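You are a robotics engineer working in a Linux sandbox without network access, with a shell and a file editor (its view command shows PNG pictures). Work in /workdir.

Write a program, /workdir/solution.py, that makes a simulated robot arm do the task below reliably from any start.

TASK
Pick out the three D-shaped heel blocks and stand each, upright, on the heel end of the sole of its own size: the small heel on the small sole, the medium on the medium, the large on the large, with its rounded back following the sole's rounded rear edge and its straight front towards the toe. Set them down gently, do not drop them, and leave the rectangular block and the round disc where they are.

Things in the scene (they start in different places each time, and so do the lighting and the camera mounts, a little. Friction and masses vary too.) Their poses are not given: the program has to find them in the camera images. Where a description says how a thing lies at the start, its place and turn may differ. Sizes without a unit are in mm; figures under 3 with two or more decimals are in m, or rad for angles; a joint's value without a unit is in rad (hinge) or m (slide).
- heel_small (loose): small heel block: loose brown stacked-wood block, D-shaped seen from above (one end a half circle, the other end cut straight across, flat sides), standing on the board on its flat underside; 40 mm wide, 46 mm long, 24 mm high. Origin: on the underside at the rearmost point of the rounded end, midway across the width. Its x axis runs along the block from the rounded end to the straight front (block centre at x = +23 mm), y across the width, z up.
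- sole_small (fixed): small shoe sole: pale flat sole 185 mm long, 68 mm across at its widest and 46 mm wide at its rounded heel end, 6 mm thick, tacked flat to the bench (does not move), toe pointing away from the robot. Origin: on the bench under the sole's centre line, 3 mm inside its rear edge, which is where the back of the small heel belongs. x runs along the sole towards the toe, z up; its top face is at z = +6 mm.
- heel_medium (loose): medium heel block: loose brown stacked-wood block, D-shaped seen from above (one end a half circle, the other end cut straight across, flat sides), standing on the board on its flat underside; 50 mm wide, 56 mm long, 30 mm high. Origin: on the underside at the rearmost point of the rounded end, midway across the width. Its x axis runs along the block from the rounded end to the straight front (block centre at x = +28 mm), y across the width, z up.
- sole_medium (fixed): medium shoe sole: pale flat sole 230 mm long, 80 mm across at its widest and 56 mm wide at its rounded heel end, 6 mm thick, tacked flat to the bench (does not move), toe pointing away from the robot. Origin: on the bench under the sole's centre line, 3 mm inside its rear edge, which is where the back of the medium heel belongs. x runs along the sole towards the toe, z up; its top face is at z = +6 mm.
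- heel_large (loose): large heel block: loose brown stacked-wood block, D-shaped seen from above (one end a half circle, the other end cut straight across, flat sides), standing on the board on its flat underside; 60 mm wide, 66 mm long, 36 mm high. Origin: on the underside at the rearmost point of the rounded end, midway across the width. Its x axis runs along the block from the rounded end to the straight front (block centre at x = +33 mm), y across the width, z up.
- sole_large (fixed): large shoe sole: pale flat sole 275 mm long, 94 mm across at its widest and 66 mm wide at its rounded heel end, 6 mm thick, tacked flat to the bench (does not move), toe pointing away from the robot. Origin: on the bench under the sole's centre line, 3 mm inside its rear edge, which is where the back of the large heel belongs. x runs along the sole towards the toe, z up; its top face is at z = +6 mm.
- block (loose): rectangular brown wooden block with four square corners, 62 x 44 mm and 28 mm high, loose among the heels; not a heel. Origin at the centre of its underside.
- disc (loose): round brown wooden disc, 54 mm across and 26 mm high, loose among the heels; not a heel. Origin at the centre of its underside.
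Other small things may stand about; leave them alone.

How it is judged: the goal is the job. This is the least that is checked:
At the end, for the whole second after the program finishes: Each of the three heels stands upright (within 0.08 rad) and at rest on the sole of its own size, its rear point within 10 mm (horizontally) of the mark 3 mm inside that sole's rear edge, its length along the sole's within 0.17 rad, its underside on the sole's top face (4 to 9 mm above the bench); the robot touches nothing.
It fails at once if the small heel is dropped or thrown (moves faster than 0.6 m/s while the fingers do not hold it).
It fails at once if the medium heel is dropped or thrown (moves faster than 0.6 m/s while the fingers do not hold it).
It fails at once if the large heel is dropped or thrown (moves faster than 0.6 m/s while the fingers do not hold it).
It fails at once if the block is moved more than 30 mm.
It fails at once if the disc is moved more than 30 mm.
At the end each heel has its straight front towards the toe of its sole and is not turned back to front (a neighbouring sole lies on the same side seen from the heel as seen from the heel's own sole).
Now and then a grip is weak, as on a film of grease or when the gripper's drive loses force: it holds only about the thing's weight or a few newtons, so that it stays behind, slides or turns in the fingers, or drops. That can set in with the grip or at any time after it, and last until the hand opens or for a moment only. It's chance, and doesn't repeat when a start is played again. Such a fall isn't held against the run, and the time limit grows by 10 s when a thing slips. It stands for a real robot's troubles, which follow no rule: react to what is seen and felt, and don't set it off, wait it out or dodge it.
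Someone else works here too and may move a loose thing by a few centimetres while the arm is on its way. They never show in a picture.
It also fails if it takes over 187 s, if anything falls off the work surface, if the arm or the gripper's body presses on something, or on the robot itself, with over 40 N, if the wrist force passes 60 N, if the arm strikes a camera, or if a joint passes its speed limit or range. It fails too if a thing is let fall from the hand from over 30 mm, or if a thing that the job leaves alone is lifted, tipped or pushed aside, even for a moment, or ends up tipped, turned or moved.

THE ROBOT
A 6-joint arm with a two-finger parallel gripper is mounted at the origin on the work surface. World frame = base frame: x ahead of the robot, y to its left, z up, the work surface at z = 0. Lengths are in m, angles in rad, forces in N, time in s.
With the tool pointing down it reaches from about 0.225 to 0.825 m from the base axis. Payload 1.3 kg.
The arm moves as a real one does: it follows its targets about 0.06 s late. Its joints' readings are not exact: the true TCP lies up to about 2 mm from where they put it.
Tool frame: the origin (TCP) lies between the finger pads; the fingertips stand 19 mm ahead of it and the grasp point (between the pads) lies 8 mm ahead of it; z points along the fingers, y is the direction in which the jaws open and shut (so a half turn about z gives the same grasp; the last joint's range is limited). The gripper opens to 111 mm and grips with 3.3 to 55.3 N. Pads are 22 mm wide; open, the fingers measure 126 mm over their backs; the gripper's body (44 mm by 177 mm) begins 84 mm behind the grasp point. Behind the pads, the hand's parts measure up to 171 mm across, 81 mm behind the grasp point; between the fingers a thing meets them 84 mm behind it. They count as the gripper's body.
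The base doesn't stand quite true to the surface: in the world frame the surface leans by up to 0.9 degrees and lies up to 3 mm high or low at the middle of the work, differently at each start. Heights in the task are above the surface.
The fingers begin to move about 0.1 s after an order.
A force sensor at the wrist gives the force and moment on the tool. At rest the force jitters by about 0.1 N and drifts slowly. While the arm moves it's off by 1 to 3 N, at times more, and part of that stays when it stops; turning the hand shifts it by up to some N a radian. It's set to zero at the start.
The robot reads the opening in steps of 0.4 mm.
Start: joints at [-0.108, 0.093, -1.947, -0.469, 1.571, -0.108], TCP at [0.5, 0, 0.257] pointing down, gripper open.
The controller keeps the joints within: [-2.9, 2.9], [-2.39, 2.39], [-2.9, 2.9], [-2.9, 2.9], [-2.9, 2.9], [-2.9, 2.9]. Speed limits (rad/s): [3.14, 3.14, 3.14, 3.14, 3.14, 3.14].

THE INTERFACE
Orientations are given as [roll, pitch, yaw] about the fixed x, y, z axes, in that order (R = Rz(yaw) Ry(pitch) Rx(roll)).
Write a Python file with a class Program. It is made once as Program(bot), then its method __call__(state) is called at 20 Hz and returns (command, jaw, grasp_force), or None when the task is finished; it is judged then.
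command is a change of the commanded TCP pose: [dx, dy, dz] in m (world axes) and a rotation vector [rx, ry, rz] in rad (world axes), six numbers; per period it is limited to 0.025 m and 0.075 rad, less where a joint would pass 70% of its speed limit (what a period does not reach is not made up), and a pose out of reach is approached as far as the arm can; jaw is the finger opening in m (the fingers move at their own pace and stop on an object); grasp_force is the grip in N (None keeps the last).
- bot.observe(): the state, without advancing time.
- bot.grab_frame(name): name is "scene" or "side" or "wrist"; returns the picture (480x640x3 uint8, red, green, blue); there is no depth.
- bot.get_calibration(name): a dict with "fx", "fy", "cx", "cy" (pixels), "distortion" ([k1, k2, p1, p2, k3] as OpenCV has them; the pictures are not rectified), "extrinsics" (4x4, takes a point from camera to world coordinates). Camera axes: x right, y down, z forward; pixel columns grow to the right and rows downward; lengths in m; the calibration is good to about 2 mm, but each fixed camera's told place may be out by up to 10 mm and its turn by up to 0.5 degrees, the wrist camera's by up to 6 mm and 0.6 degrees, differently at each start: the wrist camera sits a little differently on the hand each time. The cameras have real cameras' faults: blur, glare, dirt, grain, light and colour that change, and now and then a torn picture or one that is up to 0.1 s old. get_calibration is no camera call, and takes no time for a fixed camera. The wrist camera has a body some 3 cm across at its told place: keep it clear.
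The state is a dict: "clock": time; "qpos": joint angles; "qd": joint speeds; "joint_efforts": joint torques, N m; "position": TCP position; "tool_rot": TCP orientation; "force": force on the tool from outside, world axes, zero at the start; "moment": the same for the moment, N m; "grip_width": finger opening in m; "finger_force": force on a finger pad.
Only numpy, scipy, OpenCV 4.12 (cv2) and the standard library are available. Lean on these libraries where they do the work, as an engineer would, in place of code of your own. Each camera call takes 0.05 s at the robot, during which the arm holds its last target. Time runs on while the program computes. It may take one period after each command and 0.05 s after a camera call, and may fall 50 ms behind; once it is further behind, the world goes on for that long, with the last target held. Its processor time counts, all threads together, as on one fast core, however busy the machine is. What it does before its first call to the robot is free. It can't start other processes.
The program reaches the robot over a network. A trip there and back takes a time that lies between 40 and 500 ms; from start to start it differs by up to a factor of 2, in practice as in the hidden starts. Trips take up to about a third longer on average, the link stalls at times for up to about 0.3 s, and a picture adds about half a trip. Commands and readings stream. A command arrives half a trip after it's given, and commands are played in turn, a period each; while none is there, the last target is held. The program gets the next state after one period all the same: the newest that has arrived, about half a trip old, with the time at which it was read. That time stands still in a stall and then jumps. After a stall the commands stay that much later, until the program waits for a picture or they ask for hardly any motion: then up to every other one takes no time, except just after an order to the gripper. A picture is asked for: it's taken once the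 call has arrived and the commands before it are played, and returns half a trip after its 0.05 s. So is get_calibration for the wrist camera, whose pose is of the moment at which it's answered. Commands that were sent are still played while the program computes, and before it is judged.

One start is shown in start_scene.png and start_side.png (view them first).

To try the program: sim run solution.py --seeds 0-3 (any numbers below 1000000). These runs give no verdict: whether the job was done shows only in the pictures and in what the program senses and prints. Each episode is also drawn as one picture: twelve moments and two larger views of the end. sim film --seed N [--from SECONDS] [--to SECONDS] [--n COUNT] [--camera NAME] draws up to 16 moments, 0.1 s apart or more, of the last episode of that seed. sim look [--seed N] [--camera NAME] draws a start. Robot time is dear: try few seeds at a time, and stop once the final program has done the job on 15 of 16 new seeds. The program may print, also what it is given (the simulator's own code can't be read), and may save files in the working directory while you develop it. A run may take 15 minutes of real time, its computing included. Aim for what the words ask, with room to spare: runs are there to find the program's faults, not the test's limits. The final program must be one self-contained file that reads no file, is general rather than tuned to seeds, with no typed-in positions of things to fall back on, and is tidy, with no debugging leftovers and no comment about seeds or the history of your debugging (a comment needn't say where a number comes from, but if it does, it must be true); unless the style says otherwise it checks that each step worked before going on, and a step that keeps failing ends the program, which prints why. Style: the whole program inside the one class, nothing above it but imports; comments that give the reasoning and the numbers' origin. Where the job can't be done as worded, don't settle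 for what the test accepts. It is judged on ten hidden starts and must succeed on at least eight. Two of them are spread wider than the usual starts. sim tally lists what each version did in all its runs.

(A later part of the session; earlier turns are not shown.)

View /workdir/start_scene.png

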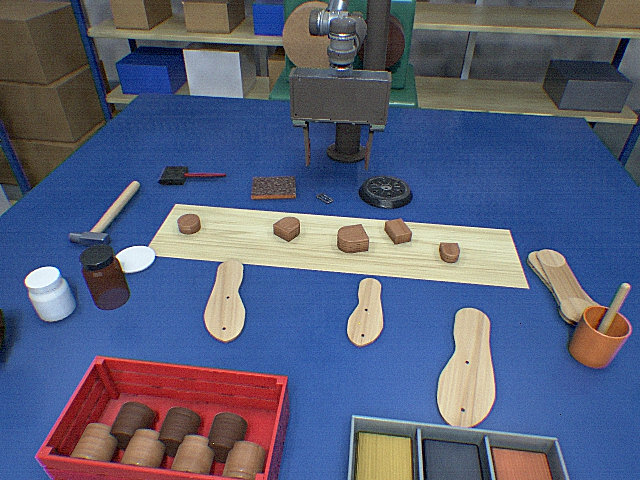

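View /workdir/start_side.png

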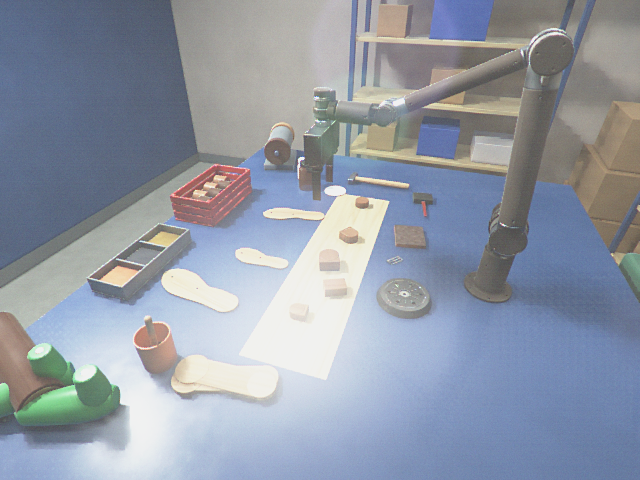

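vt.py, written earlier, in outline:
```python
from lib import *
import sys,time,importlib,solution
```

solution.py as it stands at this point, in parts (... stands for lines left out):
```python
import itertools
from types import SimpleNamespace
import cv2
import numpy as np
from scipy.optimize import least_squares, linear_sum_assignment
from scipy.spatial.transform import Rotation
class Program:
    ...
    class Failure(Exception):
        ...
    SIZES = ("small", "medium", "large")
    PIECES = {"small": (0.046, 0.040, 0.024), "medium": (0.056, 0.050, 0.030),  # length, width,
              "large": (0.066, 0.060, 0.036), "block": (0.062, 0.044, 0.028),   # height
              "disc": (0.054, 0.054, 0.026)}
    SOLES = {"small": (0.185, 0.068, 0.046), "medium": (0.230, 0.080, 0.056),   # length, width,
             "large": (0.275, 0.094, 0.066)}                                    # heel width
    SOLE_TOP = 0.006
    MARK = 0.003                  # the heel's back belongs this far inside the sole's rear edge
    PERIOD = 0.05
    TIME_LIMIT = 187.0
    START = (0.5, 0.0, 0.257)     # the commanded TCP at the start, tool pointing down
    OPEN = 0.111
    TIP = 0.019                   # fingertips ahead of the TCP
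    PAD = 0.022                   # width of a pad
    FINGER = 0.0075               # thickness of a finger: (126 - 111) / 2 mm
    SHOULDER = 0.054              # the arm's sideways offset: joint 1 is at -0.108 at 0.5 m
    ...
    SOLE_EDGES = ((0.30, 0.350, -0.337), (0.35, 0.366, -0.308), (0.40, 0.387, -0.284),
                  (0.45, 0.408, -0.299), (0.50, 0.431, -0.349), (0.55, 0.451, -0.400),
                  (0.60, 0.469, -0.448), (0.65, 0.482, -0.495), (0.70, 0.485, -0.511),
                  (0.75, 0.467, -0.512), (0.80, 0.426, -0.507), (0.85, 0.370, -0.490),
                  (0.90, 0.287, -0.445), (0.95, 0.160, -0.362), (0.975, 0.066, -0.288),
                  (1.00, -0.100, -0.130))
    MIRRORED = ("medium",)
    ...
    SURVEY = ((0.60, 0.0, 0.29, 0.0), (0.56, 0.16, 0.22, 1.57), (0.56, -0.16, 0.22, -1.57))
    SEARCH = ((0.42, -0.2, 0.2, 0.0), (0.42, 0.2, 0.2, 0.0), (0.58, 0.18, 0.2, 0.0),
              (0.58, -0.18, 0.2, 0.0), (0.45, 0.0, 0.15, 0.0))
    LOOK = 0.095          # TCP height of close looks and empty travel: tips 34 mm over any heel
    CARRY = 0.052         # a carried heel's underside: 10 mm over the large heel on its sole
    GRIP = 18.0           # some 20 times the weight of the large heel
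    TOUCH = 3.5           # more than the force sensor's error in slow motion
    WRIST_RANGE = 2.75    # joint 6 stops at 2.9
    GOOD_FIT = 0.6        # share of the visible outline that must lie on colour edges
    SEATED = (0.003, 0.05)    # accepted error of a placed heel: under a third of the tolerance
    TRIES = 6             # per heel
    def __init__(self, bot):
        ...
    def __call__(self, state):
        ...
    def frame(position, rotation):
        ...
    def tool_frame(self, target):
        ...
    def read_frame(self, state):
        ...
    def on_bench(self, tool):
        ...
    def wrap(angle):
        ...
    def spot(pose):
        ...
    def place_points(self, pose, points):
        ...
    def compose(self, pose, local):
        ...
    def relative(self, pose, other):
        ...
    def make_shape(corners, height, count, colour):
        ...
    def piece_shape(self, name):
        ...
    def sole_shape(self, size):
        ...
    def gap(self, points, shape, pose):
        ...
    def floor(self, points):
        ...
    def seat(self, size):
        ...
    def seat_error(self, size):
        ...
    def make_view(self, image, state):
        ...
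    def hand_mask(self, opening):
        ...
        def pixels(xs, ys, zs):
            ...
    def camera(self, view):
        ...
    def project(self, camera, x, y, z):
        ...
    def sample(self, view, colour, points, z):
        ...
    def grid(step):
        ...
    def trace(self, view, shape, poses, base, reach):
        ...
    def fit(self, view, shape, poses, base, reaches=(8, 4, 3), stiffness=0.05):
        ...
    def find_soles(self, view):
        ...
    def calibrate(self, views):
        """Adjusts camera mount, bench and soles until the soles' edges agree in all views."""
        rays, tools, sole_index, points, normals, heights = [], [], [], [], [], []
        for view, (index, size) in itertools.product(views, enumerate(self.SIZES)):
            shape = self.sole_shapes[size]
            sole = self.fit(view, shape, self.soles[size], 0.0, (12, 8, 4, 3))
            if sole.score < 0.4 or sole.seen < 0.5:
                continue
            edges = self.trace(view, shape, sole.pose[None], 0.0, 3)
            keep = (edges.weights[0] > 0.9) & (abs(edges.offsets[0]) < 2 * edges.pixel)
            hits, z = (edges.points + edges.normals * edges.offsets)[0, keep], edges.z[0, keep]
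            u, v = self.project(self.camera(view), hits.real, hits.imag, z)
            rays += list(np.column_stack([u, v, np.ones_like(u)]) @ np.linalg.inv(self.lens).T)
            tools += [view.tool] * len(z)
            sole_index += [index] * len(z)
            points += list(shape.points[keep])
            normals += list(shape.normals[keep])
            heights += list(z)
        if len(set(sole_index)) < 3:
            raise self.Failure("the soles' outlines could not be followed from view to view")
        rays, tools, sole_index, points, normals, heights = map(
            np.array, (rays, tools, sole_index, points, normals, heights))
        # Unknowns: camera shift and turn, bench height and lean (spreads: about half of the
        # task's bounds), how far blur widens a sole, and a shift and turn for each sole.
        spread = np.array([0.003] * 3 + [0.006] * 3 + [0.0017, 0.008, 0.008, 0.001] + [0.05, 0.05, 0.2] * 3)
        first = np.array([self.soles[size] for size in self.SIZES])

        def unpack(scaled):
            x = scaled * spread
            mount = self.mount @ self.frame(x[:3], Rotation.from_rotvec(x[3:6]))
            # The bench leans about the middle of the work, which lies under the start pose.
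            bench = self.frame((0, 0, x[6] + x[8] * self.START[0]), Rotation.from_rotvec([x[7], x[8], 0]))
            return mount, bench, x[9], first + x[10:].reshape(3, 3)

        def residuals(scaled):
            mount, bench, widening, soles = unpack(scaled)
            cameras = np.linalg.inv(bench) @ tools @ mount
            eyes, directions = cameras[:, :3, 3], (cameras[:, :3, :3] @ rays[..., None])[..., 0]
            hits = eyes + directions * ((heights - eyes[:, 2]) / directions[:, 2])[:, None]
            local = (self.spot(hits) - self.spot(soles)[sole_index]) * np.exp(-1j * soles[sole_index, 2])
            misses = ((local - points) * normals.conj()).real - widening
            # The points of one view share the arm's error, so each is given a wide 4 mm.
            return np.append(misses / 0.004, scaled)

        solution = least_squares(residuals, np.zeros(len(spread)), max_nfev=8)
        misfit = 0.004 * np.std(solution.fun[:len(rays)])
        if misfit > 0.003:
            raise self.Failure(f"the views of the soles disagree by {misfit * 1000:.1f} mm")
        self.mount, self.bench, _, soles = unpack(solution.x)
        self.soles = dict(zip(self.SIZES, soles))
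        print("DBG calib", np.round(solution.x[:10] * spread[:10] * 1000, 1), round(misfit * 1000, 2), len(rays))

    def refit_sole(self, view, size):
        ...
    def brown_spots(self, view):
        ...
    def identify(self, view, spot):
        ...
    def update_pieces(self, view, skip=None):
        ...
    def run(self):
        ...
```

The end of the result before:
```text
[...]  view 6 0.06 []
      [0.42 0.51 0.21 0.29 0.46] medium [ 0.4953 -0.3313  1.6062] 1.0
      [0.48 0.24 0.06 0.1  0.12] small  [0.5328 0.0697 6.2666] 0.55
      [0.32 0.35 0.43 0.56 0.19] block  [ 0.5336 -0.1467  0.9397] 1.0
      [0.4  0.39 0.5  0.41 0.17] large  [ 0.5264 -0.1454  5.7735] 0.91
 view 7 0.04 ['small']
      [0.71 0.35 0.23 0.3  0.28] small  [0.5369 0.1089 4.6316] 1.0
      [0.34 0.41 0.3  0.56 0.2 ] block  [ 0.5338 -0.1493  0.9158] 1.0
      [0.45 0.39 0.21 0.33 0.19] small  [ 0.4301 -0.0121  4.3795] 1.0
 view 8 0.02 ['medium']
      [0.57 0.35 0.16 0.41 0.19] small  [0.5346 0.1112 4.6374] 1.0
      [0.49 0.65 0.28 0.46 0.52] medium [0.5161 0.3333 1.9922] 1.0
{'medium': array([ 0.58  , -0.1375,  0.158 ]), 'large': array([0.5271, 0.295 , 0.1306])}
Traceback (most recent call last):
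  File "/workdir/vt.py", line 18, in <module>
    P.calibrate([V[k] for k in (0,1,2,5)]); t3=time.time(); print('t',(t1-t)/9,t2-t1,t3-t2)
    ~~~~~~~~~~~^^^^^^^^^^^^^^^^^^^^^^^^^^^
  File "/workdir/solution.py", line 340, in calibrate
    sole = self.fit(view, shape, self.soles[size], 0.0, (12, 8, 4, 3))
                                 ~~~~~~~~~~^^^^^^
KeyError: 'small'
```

```bash
cd /workdir; cat > z.py <<'E'
from vt import *
out=[]
for i,k in ((0,6),(0,7),(2,7),(3,7),(1,7),(4,7)):
  r=pickle.load(open(f'data/p{i}.pkl','rb'))[2:]; c,X,_=load(i)
  P=solution.Program(None); P.mount=X; P.lens=np.array([[c['fx'],0,c['cx']],[0,c['fy'],c['cy']],[0,0,1]]); P.distortion=c['distortion']
  v=P.make_view(r[k][1],r[k][3]); im=r[k][1]
  out+=[np.clip(im[...,::-1]*(110/im[:330].mean()),0,255).astype(np.uint8)[:340],cv2.cvtColor(np.clip(np.nan_to_num(v.brown,nan=.1)*800+30,0,255).astype(np.uint8),8)[:340]]
cv2.imwrite('m.png',grid(out,2))
E
python3 z.py
```

View /workdir/m.png

View /workdir/v0.png

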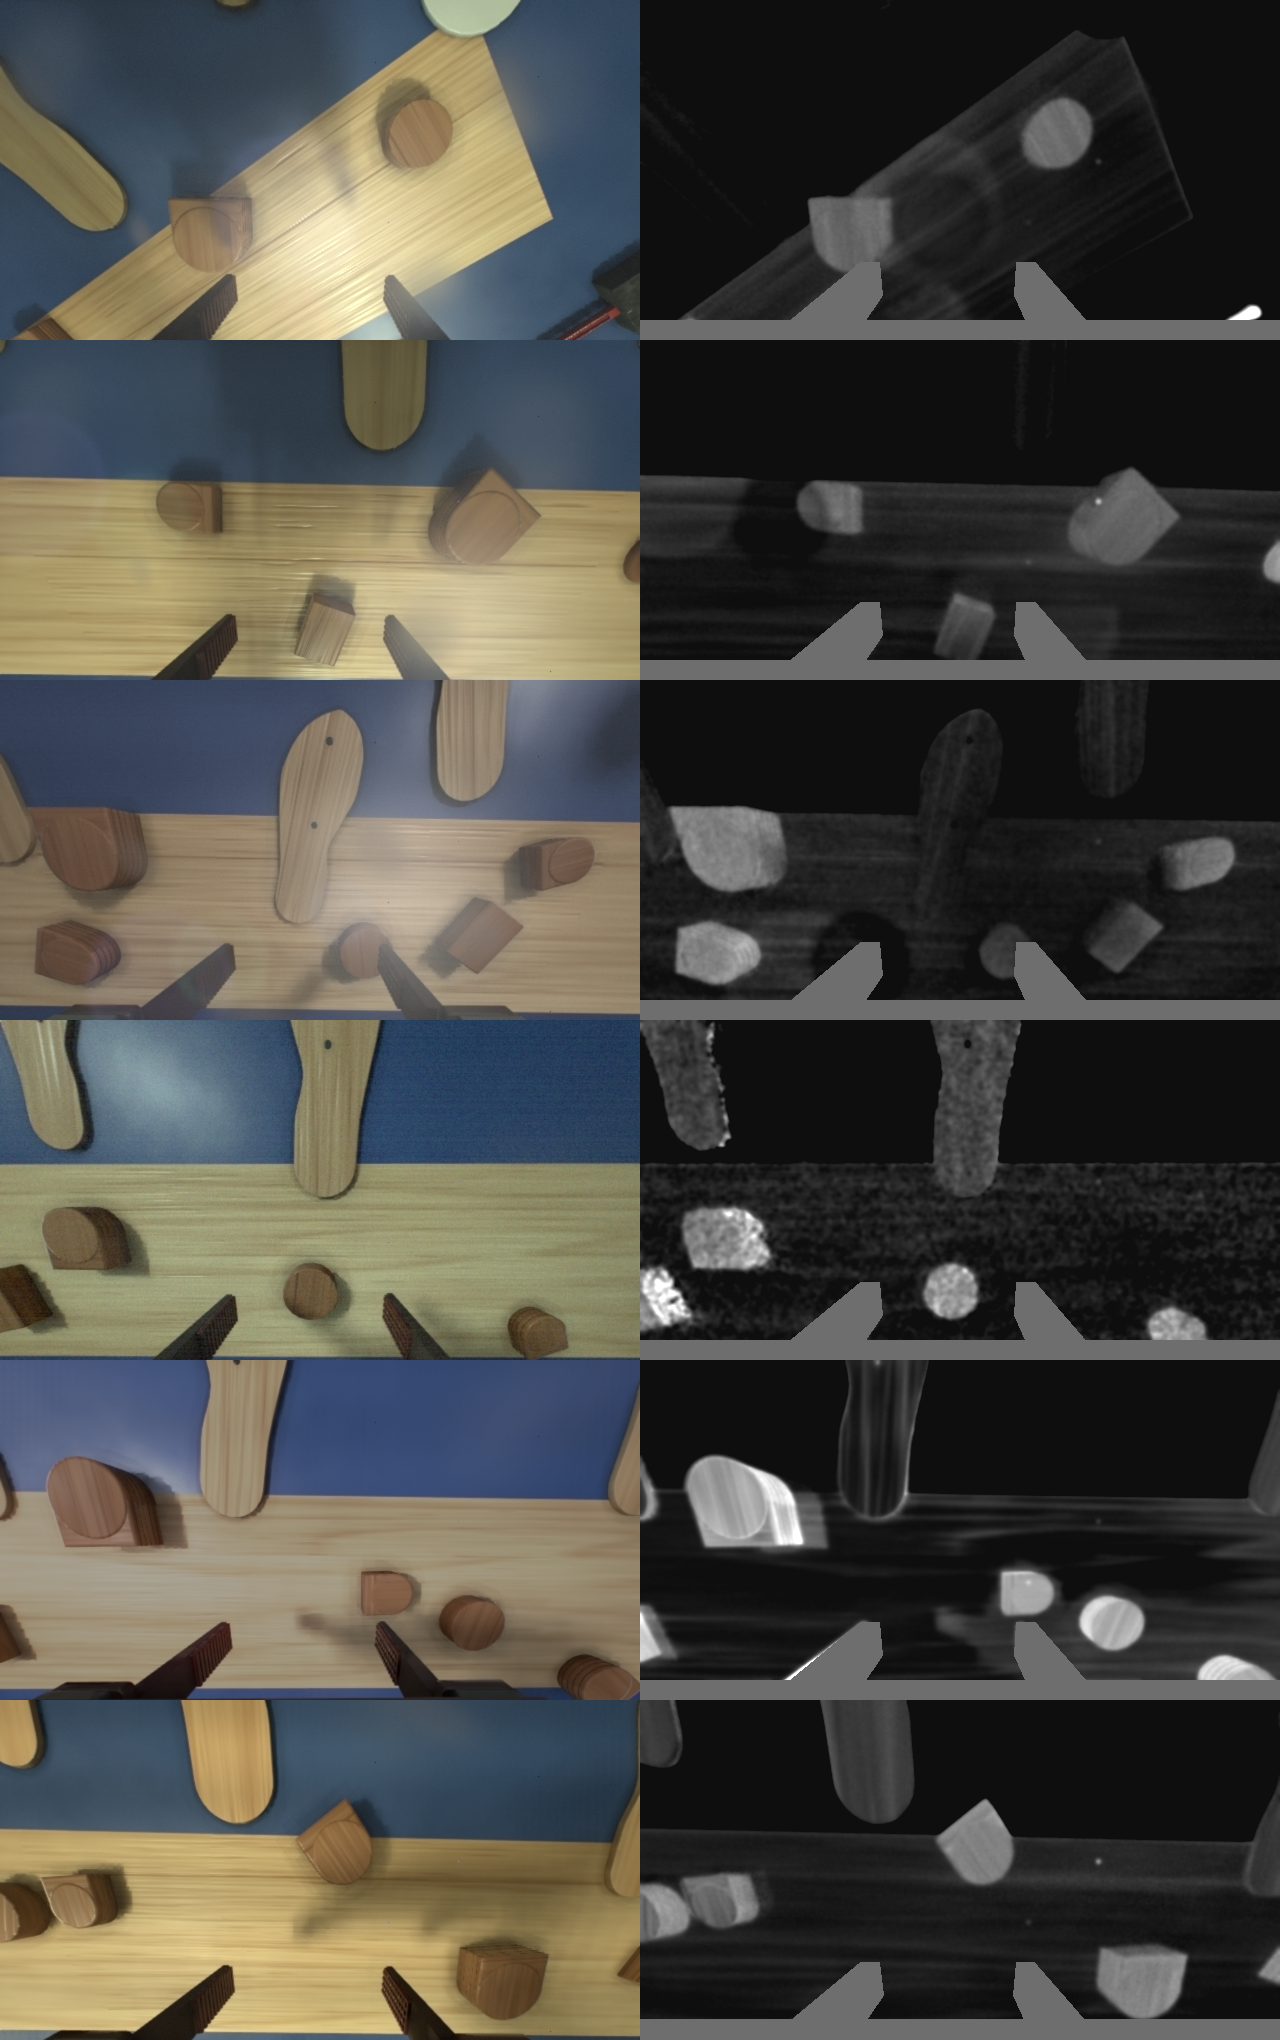

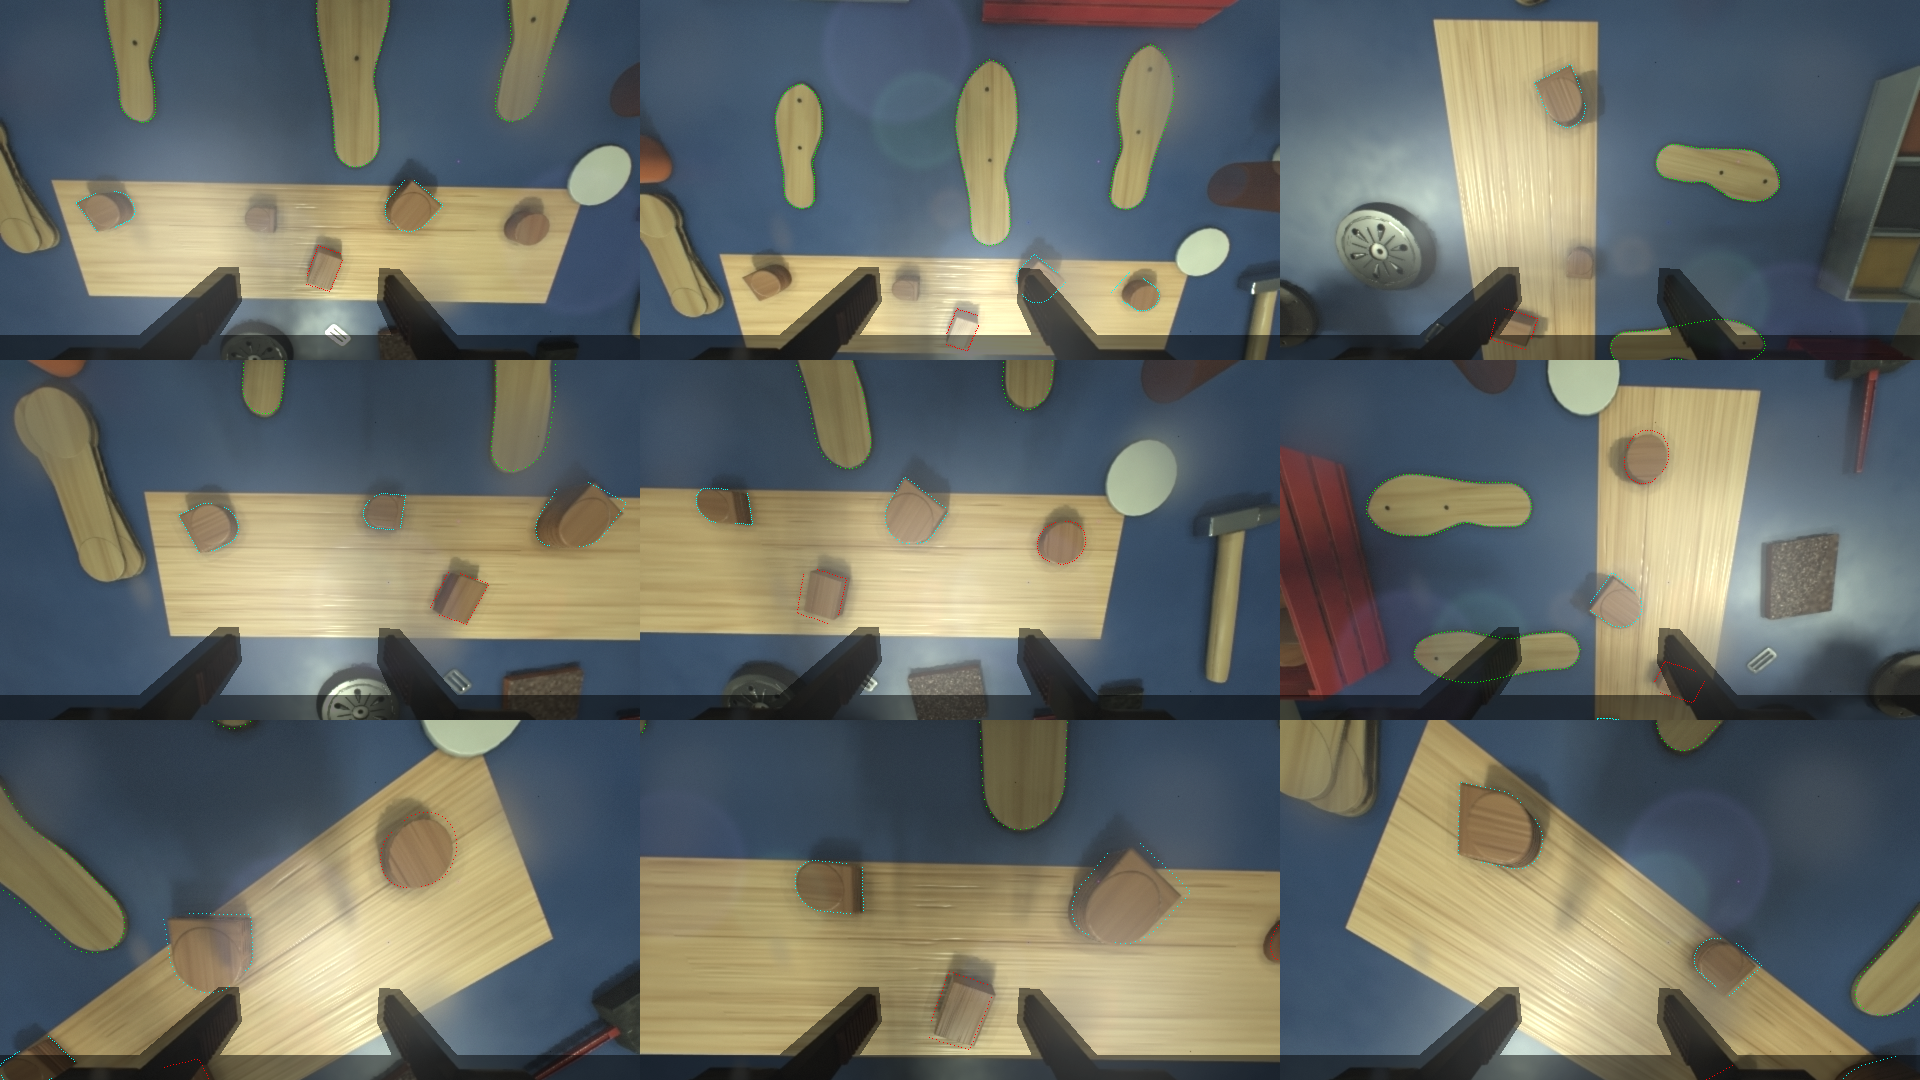

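```bash
cd /workdir; cat > ba.py <<'E'
from vt import *
from scipy.optimize import least_squares
def setup(i):
  r=pickle.load(open(f'data/p{i}.pkl','rb'))[2:]; c,X,_=load(i)
  P=solution.Program(None); P.mount=X; P.lens=np.array([[c['fx'],0,c['cx']],[0,c['fy'],c['cy']],[0,0,1]]); P.distortion=c['distortion']
  return P,r,[P.make_view(x[1],x[3]) for x in r]
if __name__=='__main__':
 for i in (0,1,3,4):
  P,r,V=setup(i); P.find_soles(V[1])
  if len(P.soles)<3: print(i,P.soles);continue
  obs=[]
  for vi,view in enumerate(V):
    for k,size in enumerate(P.SIZES):
      sh=P.sole_shapes[size]; s=P.fit(view,sh,P.soles[size],0,(12,8,4,3))
      if s.score<.4 or s.seen<.3: continue
      e=P.trace(view,sh,s.pose[None],0,4); keep=(e.weights[0]>.9)
      h=(e.points+e.normals*e.offsets)[0,keep]; z=e.z[0,keep]; u,v=P.project(P.camera(view),h.real,h.imag,z)
      obs.append((vi,k,np.c_[u,v,u*0+1]@np.linalg.inv(P.lens).T,z,sh.points[keep],sh.normals[keep]))
  first=np.array([P.soles[s] for s in P.SIZES])
  for mode in range(3):
    sp=np.array([.003]*3+[.006]*3+[.0017,.008,.008,.001]+[.05,.05,.2]*3+[.03*(mode>0),.03*(mode>0),.03*(mode>1),.02*(mode>1),.02*(mode>1)])
    def res(s,ret=False):
      x=s*sp; M=P.mount@P.frame(x[:3],Ro.from_rotvec(x[3:6])); B=P.frame((0,0,x[6]+x[8]*.5),Ro.from_rotvec([x[7],x[8],0])); S=first+x[10:19].reshape(3,3); o=[]
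      for vi,k,ray,z,p,n in obs:
        ray=ray.copy(); ray[:,:2]+=x[22:24]; ray[:,:2]*=(1-x[19])*(1-x[21]*(ray[:,:2]**2).sum(1,keepdims=True))
        C=np.linalg.inv(B)@V[vi].tool@M; d=ray@C[:3,:3].T; h=C[:3,3]+d*((z-C[2,3])/d[:,2])[:,None]
        l=(P.spot(h)-P.spot(S[k]))*np.exp(-1j*S[k,2]); o.append(((l-p*(1+x[20]))*n.conj()).real-x[9])
      if ret: return o
      return np.r_[np.concatenate(o)/.003,s]
    so=least_squares(res,0*sp,loss='soft_l1'); x=so.x*sp
    print(i,mode,(x[:10]*1000).round(1),'f,scale,k1,pp',x[19:].round(4),(np.std(np.concatenate(res(so.x,True)))*1000).round(2))
E
OMP_NUM_THREADS=1 python3 ba.py
```

```text
0 0 [ -3.3  -4.7   2.4   0.5   5.4 -13.1   0.6   0.9 -14.1   0.8] f,scale,k1,pp [0. 0. 0. 0. 0.] 0.77
0 1 [ -3.4  -5.5   1.4  -0.5   5.4 -12.8   0.4   0.7  -7.6   0.5] f,scale,k1,pp [0.0067 0.0073 0.     0.     0.    ] 0.74
0 2 [ -2.5  -4.    2.5  -2.7   5.3 -13.4   0.6   0.7  -7.2   0.5] f,scale,k1,pp [ 0.0039  0.0081 -0.0017 -0.0019 -0.0069] 0.72
1 0 [ 2.   4.2 -0.3 -2.1  8.5 -5.8 -0.3 11.4 -8.2  1.1] f,scale,k1,pp [0. 0. 0. 0. 0.] 0.76
1 1 [ 2.2  4.  -1.5 -2.5  8.  -6.  -0.6 12.3 -5.5  0.6] f,scale,k1,pp [0.0062 0.0103 0.     0.     0.    ] 0.72
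1 2 [ 1.9  3.7 -1.3 -1.9  7.7 -5.4 -0.6 12.1 -6.   0.7] f,scale,k1,pp [ 0.0059  0.01   -0.0002  0.0013  0.0017] 0.72
3 0 [ -2.1  -4.3   0.4  -0.6   6.3  -8.7   0.5 -11.5  -1.7   0.9] f,scale,k1,pp [0. 0. 0. 0. 0.] 1.2
3 1 [ -1.9  -5.3  -2.1  -2.9   5.8  -8.4  -0.1 -10.6   1.9   0.7] f,scale,k1,pp [0.012  0.0026 0.     0.     0.    ] 1.15
3 2 [ -5.7  -6.2   1.   -3.6   1.2  -2.8   0.6 -10.8   0.8   0.7] f,scale,k1,pp [ 0.0022  0.0052 -0.004   0.0167  0.0027] 0.95
4 0 [ -2.1   3.2   7.1  -0.1   5.2 -14.7   0.6   4.5  -2.4   1.4] f,scale,k1,pp [0. 0. 0. 0. 0.] 0.76
4 1 [ -2.4   2.8   4.8  -1.2   5.8 -14.5   0.7   3.9   0.8   1.1] f,scale,k1,pp [0.0087 0.0038 0.     0.     0.    ] 0.71
4 2 [ -2.3   2.3   5.3  -0.2   6.6 -14.4   0.7   3.1  -0.3   1.2] f,scale,k1,pp [ 0.0077  0.0033 -0.0006 -0.0013  0.0025] 0.71
```

```bash
cd /workdir; python3 - <<'E'
s=open('solution.py').read()
s=s.replace("[0.0017, 0.008, 0.008, 0.001] + [0.05, 0.05, 0.2] * 3)","[0.0017, 0.008, 0.008, 0.001]\n                          + [0.05, 0.05, 0.2] * 3 + [0.01])")
s=s.replace("return mount, bench, x[9], first + x[10:].reshape(3, 3)","return mount, bench, x[9], first + x[10:19].reshape(3, 3), np.array([1 + x[19], 1 + x[19], 1])")
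s=s.replace("mount, bench, widening, soles = unpack","mount, bench, widening, soles, zoom = unpack")
s=s.replace("@ rays[..., None])","@ (rays / zoom)[..., None])")
s=s.replace("self.mount, self.bench, _, soles = unpack(solution.x)","self.mount, self.bench, _, soles, zoom = unpack(solution.x)\n        self.lens = self.lens * zoom")
s=s.replace("round(misfit * 1000, 2), len(rays))","zoom[0].round(4), round(misfit * 1000, 2), len(rays))")
open('solution.py','w').write(s)
E
cat > z2.py <<'E'
from ba import *
out=[]
for i in (0,1,3,4):
  P,r,V=setup(i); P.find_soles(V[1]); P.calibrate([V[k] for k in (0,1,2,5)])
  for k in (6,7,8):
    v=P.make_view(r[k][1],r[k][3])
    for s in P.brown_spots(v):
      f=P.identify(v,s); b=np.argmax([a.score for a in f]); n=list(P.shapes)[b]
      if f[b].seen<.95 or f[b].score<.45: continue
      e=P.trace(v,P.shapes[n],f[b].pose[None],0,5); print(i,k,n,round(f[b].score,2),'offset mm',(np.median(e.offsets)*1000).round(2), 'top',(np.median(e.offsets[e.z>0])*1000).round(2),'bottom',(np.median(e.offsets[e.z==0])*1000).round(2) if (e.z==0).any() else '')
      u,w=P.project(P.camera(v),e.points.real,e.points.imag,e.z); cu,cw=u.mean(),w.mean()
      im=r[k][1]; im=np.clip(im[...,::-1]*(110/im[:330].mean()),0,255).astype(np.uint8)
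      c=cv2.warpAffine(im,np.array([[3,0,160-3*cu],[0,3,160-3*cw]],float),(320,320),flags=cv2.INTER_CUBIC)
      for a,b_ in zip(u[0],w[0]): cv2.circle(c,(int(160+3*(a-cu)+.5),int(160+3*(b_-cw)+.5)),1,(255,255,0),-1)
      out.append(c)
cv2.imwrite('m.png',grid(out[:30],6))
E
OMP_NUM_THREADS=1 python3 z2.py
```

View /workdir/m.png

```text
DBG calib [-2.2 -3.9  4.2  0.2  3.3 -8.7  1.6 -1.8 -6.5  0.5] 1.0085 0.59 759
0 6 medium 0.48 offset mm -0.37 top -0.11 bottom -4.04
0 6 block 0.56 offset mm -0.01 top 0.14 bottom -0.05
0 7 small 0.73 offset mm -0.48 top -0.21 bottom -0.99
0 7 block 0.56 offset mm -0.16 top -0.07 bottom -0.59
0 8 small 0.58 offset mm -0.79 top -1.19 bottom -0.73
0 8 medium 0.7 offset mm -0.76 top -0.38 bottom -1.42
DBG calib [ 1.8  3.1 -0.5 -6.1  8.5 -3.4 -0.4  9.9  0.   1. ] 1.0103 0.67 874
1 6 medium 0.83 offset mm -0.64 top -0.47 bottom -0.71
1 7 medium 0.6 offset mm -0.1 top 0.02 bottom -0.37
1 7 medium 0.6 offset mm -0.01 top -0.04 bottom 0.46
1 7 block 0.51 offset mm 0.87 top 0.18 bottom 2.14
1 8 medium 0.6 offset mm 0.07 top 2.36 bottom -0.06
1 8 large 0.91 offset mm 0.04 top 0.18 bottom -0.17
DBG calib [  0.   -2.2   0.8   2.5   2.2  -9.2   0.5 -10.9  -0.9   0.8] 1.0076 0.72 832
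3 6 block 0.59 offset mm 0.43 top 0.67 bottom 0.19
3 7 medium 0.52 offset mm -0.01 top -1.07 bottom 0.03
3 7 medium 0.65 offset mm 0.54 top 0.64 bottom 0.03
3 8 medium 0.55 offset mm -0.05 top -0.01 bottom -0.06
3 8 medium 0.85 offset mm -0.43 top -0.53 bottom -0.21
3 8 small 0.6 offset mm 0.76 top 1.42 bottom -0.95
DBG calib [ -1.1   1.6   1.   -4.3   2.3 -11.    0.2   3.3  -1.3   1.5] 1.0117 0.66 662
4 6 small 0.56 offset mm -0.03 top -0.04 bottom -0.02
4 6 medium 0.68 offset mm -0.84 top -0.47 bottom -1.09
4 7 medium 0.79 offset mm 0.61 top 0.46 bottom 0.93
4 7 small 0.76 offset mm -0.25 top -0.13 bottom -0.32
4 8 small 0.87 offset mm 0.52 top 0.52 bottom 0.51
4 8 disc 0.87 offset mm -0.47 top -0.42 bottom -1.02
4 8 block 0.51 offset mm -0.88 top 3.6 bottom -2.94
```

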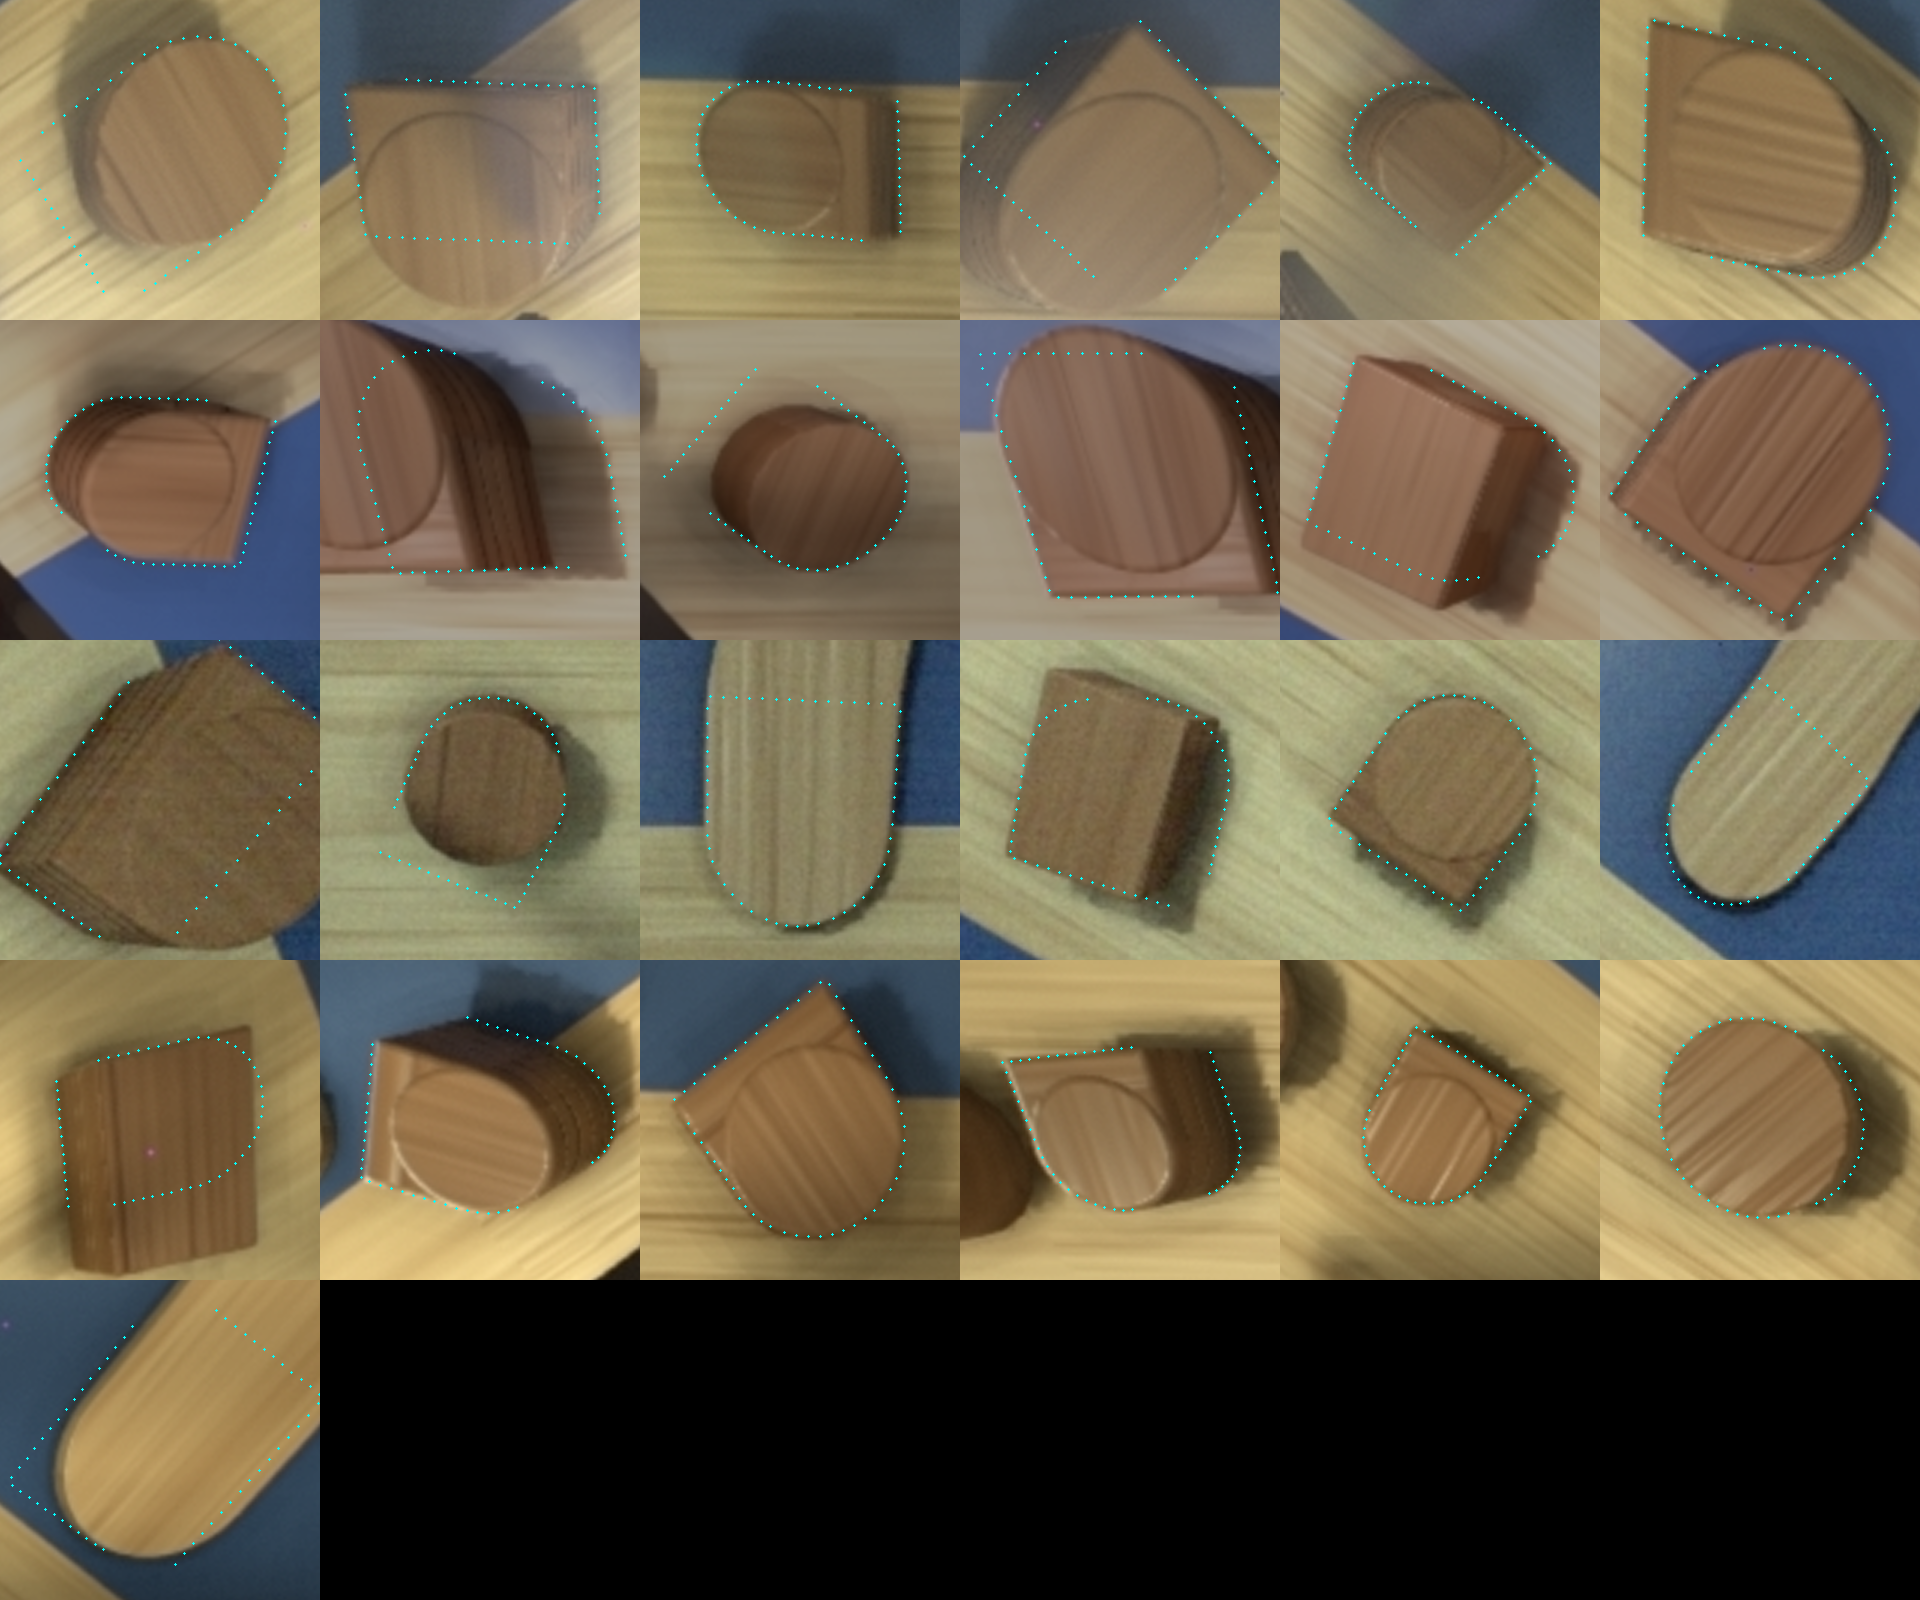

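```bash
cd /workdir; cat > z3.py <<'E'
from ba import *
for i in (0,1,3,4):
  P,r,V=setup(i); P.find_soles(V[1]); P.calibrate([V[k] for k in (0,1,2,5)])
  base=dict(solution.Program.PIECES)
  for k in (3,4,6,7,8):
    v=P.make_view(r[k][1],r[k][3])
    for s in P.brown_spots(v):
      if P.floor(s) or not .33<s.real<.6: continue
      best=[]
      for ins in (-2,-1,0,1,2,3,4,5,6):
        for dh in (0,-4):
          P.PIECES={n:(a-ins/1000,b-ins/1000,c+dh/1000) for n,(a,b,c) in base.items()}; P.shapes={n:P.piece_shape(n) for n in base}
          f=P.identify(v,s); best+=[(round(a.score,2),n,ins,dh,a.seen) for a,n in zip(f,base)]
      best.sort(reverse=True)
      if best[0][4]>.9: print(i,k,np.round(s,2),[(float(b[0]),)+b[1:4] for b in best[:3]])
E
OMP_NUM_THREADS=1 python3 z3.py
```

```text
DBG calib [-2.2 -3.9  4.2  0.2  3.3 -8.7  1.6 -1.8 -6.5  0.5] 1.0085 0.59 759
0 3 (0.42+0.01j) [(0.92, 'block', 2, -4), (0.91, 'block', 3, -4), (0.89, 'block', 5, 0)]
0 3 (0.52-0.11j) [(0.82, 'large', 4, 0), (0.81, 'large', 3, 0), (0.77, 'large', 5, 0)]
0 3 (0.51+0.34j) [(0.91, 'medium', 2, 0), (0.9, 'medium', 0, -4), (0.89, 'medium', 1, -4)]
0 3 (0.53+0.11j) [(0.79, 'small', 0, -4), (0.77, 'small', 1, 0), (0.76, 'small', 1, -4)]
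0 3 (0.53-0.16j) [(0.77, 'large', -1, -4), (0.66, 'large', 3, -4), (0.65, 'large', 6, 0)]
0 4 (0.5-0.33j) [(0.97, 'disc', 2, -4), (0.96, 'disc', 4, 0), (0.95, 'disc', 3, 0)]
0 4 (0.54+0.1j) [(0.96, 'small', -1, -4), (0.93, 'small', -2, -4), (0.92, 'small', 0, -4)]
0 4 (0.41-0.01j) [(0.88, 'block', 5, 0), (0.87, 'block', 4, 0), (0.87, 'block', 2, -4)]
0 4 (0.54-0.14j) [(0.75, 'large', 1, -4), (0.74, 'large', 2, 0), (0.74, 'large', 0, -4)]
0 6 (0.5-0.34j) [(0.9, 'disc', 4, 0), (0.9, 'disc', 2, -4), (0.89, 'disc', 3, -4)]
0 7 (0.54+0.1j) [(0.88, 'small', -1, -4), (0.82, 'small', 0, -4), (0.82, 'small', -2, -4)]
0 7 (0.54-0.15j) [(0.56, 'block', 0, 0), (0.55, 'block', 1, 0), (0.54, 'block', -1, 0)]
0 7 (0.44-0.02j) [(0.51, 'small', -2, 0), (0.48, 'small', 3, 0), (0.48, 'small', 2, 0)]
0 8 (0.54+0.11j) [(0.71, 'small', 0, -4), (0.71, 'small', -1, -4), (0.67, 'small', 2, 0)]
0 8 (0.51+0.34j) [(0.9, 'medium', 0, -4), (0.89, 'medium', 2, 0), (0.85, 'medium', 1, 0)]
DBG calib [ 1.8  3.1 -0.5 -6.1  8.5 -3.4 -0.4  9.9  0.   1. ] 1.0103 0.67 874
1 3 (0.42+0.32j) [(0.96, 'block', 1, 0), (0.94, 'block', -1, -4), (0.91, 'block', 0, 0)]
1 3 (0.47-0.06j) [(0.97, 'small', 2, 0), (0.97, 'small', 1, 0), (0.97, 'small', 0, -4)]
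1 3 (0.44-0.14j) [(0.98, 'disc', 5, 0), (0.97, 'disc', 4, 0), (0.97, 'disc', 2, -4)]
1 3 (0.53+0.17j) [(0.9, 'large', -1, 0), (0.9, 'large', -2, -4), (0.89, 'large', -2, 0)]
1 3 (0.47+0.43j) [(0.57, 'small', 6, -4), (0.56, 'small', 5, -4), (0.48, 'small', 4, -4)]
1 3 (0.57+0.46j) [(0.35, 'small', 6, -4), (0.35, 'small', 5, -4), (0.34, 'small', 4, -4)]
1 3 (0.56+0.27j) [(0.39, 'small', 6, 0), (0.39, 'small', 6, -4), (0.39, 'disc', 6, 0)]
1 3 (0.38+0.02j) [(0.35, 'block', 6, -4), (0.35, 'block', 5, -4), (0.34, 'block', 6, 0)]
1 4 (0.47-0.08j) [(0.98, 'small', 0, -4), (0.96, 'small', 1, 0), (0.96, 'small', -1, -4)]
1 4 (0.54+0.14j) [(0.69, 'small', 5, 0), (0.66, 'large', 2, 0), (0.65, 'large', -2, 0)]
1 4 (0.44-0.17j) [(0.98, 'disc', 1, -4), (0.97, 'disc', 2, 0), (0.95, 'disc', 1, 0)]
1 4 (0.56+0.03j) [(0.43, 'small', -1, 0), (0.38, 'small', 1, 0), (0.35, 'small', 6, 0)]
1 4 (0.38-0.4j) [(0.5, 'block', 6, -4), (0.49, 'medium', 6, 0), (0.49, 'medium', 5, 0)]
1 6 (0.44-0.17j) [(0.97, 'disc', 2, -4), (0.95, 'disc', 4, 0), (0.94, 'disc', 3, 0)]
1 6 (0.38-0.31j) [(0.97, 'medium', -1, -4), (0.95, 'medium', 2, 0), (0.94, 'medium', 1, 0)]
1 6 (0.56+0.02j) [(0.22, 'small', 6, -4), (0.21, 'small', 5, -4), (0.21, 'small', 4, -4)]
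1 7 (0.54+0.15j) [(0.65, 'small', 6, -4), (0.64, 'small', 5, -4), (0.6, 'small', 4, -4)]
1 7 (0.45-0.15j) [(0.97, 'disc', 1, -4), (0.96, 'disc', 4, 0), (0.92, 'disc', 3, 0)]
1 7 (0.54+0.2j) [(0.64, 'block', -2, 0), (0.63, 'medium', 6, 0), (0.63, 'medium', 5, 0)]
1 8 (0.44+0.32j) [(0.73, 'large', 4, -4), (0.72, 'large', 6, 0), (0.72, 'large', 3, -4)]
1 8 (0.54+0.16j) [(0.92, 'large', -2, -4), (0.91, 'large', 0, 0), (0.91, 'large', -1, -4)]
1 8 (0.48+0.43j) [(0.47, 'small', 6, -4), (0.41, 'small', 5, -4), (0.36, 'small', 1, -4)]
1 8 (0.56+0.27j) [(0.35, 'small', 6, 0), (0.35, 'small', 5, 0), (0.35, 'small', 4, 0)]
DBG calib [  0.   -2.2   0.8   2.5   2.2  -9.2   0.5 -10.9  -0.9   0.8] 1.0076 0.72 832
3 3 (0.44+0.01j) [(0.95, 'disc', 4, 0), (0.94, 'disc', 5, 0), (0.94, 'disc', 3, -4)]
3 3 (0.4-0.23j) [(0.9, 'small', 5, 0), (0.88, 'small', 4, 0), (0.87, 'small', 6, 0)]
3 3 (0.48+0.21j) [(0.91, 'medium', 0, 0), (0.91, 'medium', -1, -4), (0.9, 'medium', 0, -4)]
3 3 (0.42+0.31j) [(0.89, 'block', 4, 0), (0.89, 'block', 3, -4), (0.89, 'block', 2, -4)]
3 4 (0.44-0.01j) [(0.93, 'disc', 3, -4), (0.92, 'disc', 5, 0), (0.92, 'disc', 4, -4)]
3 4 (0.39-0.24j) [(0.92, 'small', 2, 0), (0.92, 'small', 1, -4), (0.91, 'small', 3, 0)]
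3 4 (0.42-0.43j) [(0.85, 'large', 0, 0), (0.83, 'large', 2, 0), (0.83, 'large', -2, -4)]
3 4 (0.44-0.39j) [(0.87, 'large', 1, 0), (0.85, 'large', 0, 0), (0.85, 'large', -1, -4)]
3 6 (0.42-0.43j) [(0.45, 'medium', 2, -4), (0.45, 'medium', -2, -4), (0.43, 'medium', 1, -4)]
3 6 (0.45-0.39j) [(0.63, 'block', -2, 0), (0.62, 'block', -1, 0), (0.59, 'small', 4, 0)]
3 7 (0.43+0.29j) [(0.52, 'small', 6, -4), (0.49, 'block', 4, 0), (0.48, 'small', 5, -4)]
3 7 (0.44-0j) [(0.93, 'disc', 2, -4), (0.89, 'disc', 4, 0), (0.89, 'disc', 3, -4)]
3 7 (0.49+0.19j) [(0.53, 'large', 6, -4), (0.49, 'medium', -2, 0), (0.48, 'large', 6, 0)]
3 8 (0.43+0.31j) [(0.91, 'block', 4, 0), (0.9, 'block', 2, -4), (0.89, 'block', 1, -4)]
3 8 (0.49+0.21j) [(0.93, 'medium', 1, 0), (0.92, 'medium', 0, -4), (0.89, 'medium', 2, 0)]
DBG calib [ -1.1   1.6   1.   -4.3   2.3 -11.    0.2   3.3  -1.3   1.5] 1.0117 0.66 662
4 3 (0.55-0.02j) [(0.74, 'medium', 1, 0), (0.74, 'medium', -1, -4), (0.73, 'medium', 2, 0)]
4 3 (0.5+0.21j) [(0.97, 'small', -1, -4), (0.96, 'small', 0, 0), (0.96, 'small', -1, 0)]
4 3 (0.49+0.29j) [(0.95, 'disc', 1, -4), (0.94, 'disc', 3, 0), (0.94, 'disc', 2, -4)]
4 3 (0.42-0.21j) [(0.9, 'large', 4, 0), (0.87, 'large', 5, 0), (0.83, 'large', 6, 0)]
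4 3 (0.43-0.16j) [(0.92, 'large', 3, 0), (0.89, 'large', 4, 0), (0.88, 'large', 2, 0)]
4 3 (0.48+0.46j) [(0.57, 'large', 2, 0), (0.56, 'large', 1, 0), (0.55, 'large', 0, 0)]
4 4 (0.45-0.36j) [(0.96, 'block', 1, -4), (0.95, 'block', 2, -4), (0.93, 'block', 3, 0)]
4 4 (0.56-0.02j) [(0.86, 'medium', 1, 0), (0.85, 'medium', 2, 0), (0.85, 'medium', 0, -4)]
4 4 (0.43-0.19j) [(0.96, 'large', 1, -4), (0.96, 'large', 0, -4), (0.95, 'large', 2, 0)]
4 6 (0.45-0.36j) [(0.97, 'block', 1, -4), (0.95, 'block', 2, -4), (0.94, 'block', 4, 0)]
4 6 (0.55-0.04j) [(0.79, 'medium', 2, 0), (0.78, 'medium', -1, -4), (0.77, 'medium', 1, 0)]
4 7 (0.55-0.02j) [(0.85, 'medium', -1, 0), (0.85, 'medium', -2, 0), (0.85, 'medium', -2, -4)]
4 7 (0.51+0.2j) [(0.81, 'small', 1, 0), (0.78, 'small', 2, 0), (0.76, 'small', 0, 0)]
4 8 (0.5+0.21j) [(0.96, 'small', -1, 0), (0.96, 'small', -2, -4), (0.92, 'small', -2, 0)]
4 8 (0.49+0.29j) [(0.96, 'disc', 0, -4), (0.95, 'disc', 1, 0), (0.91, 'disc', -1, -4)]
```

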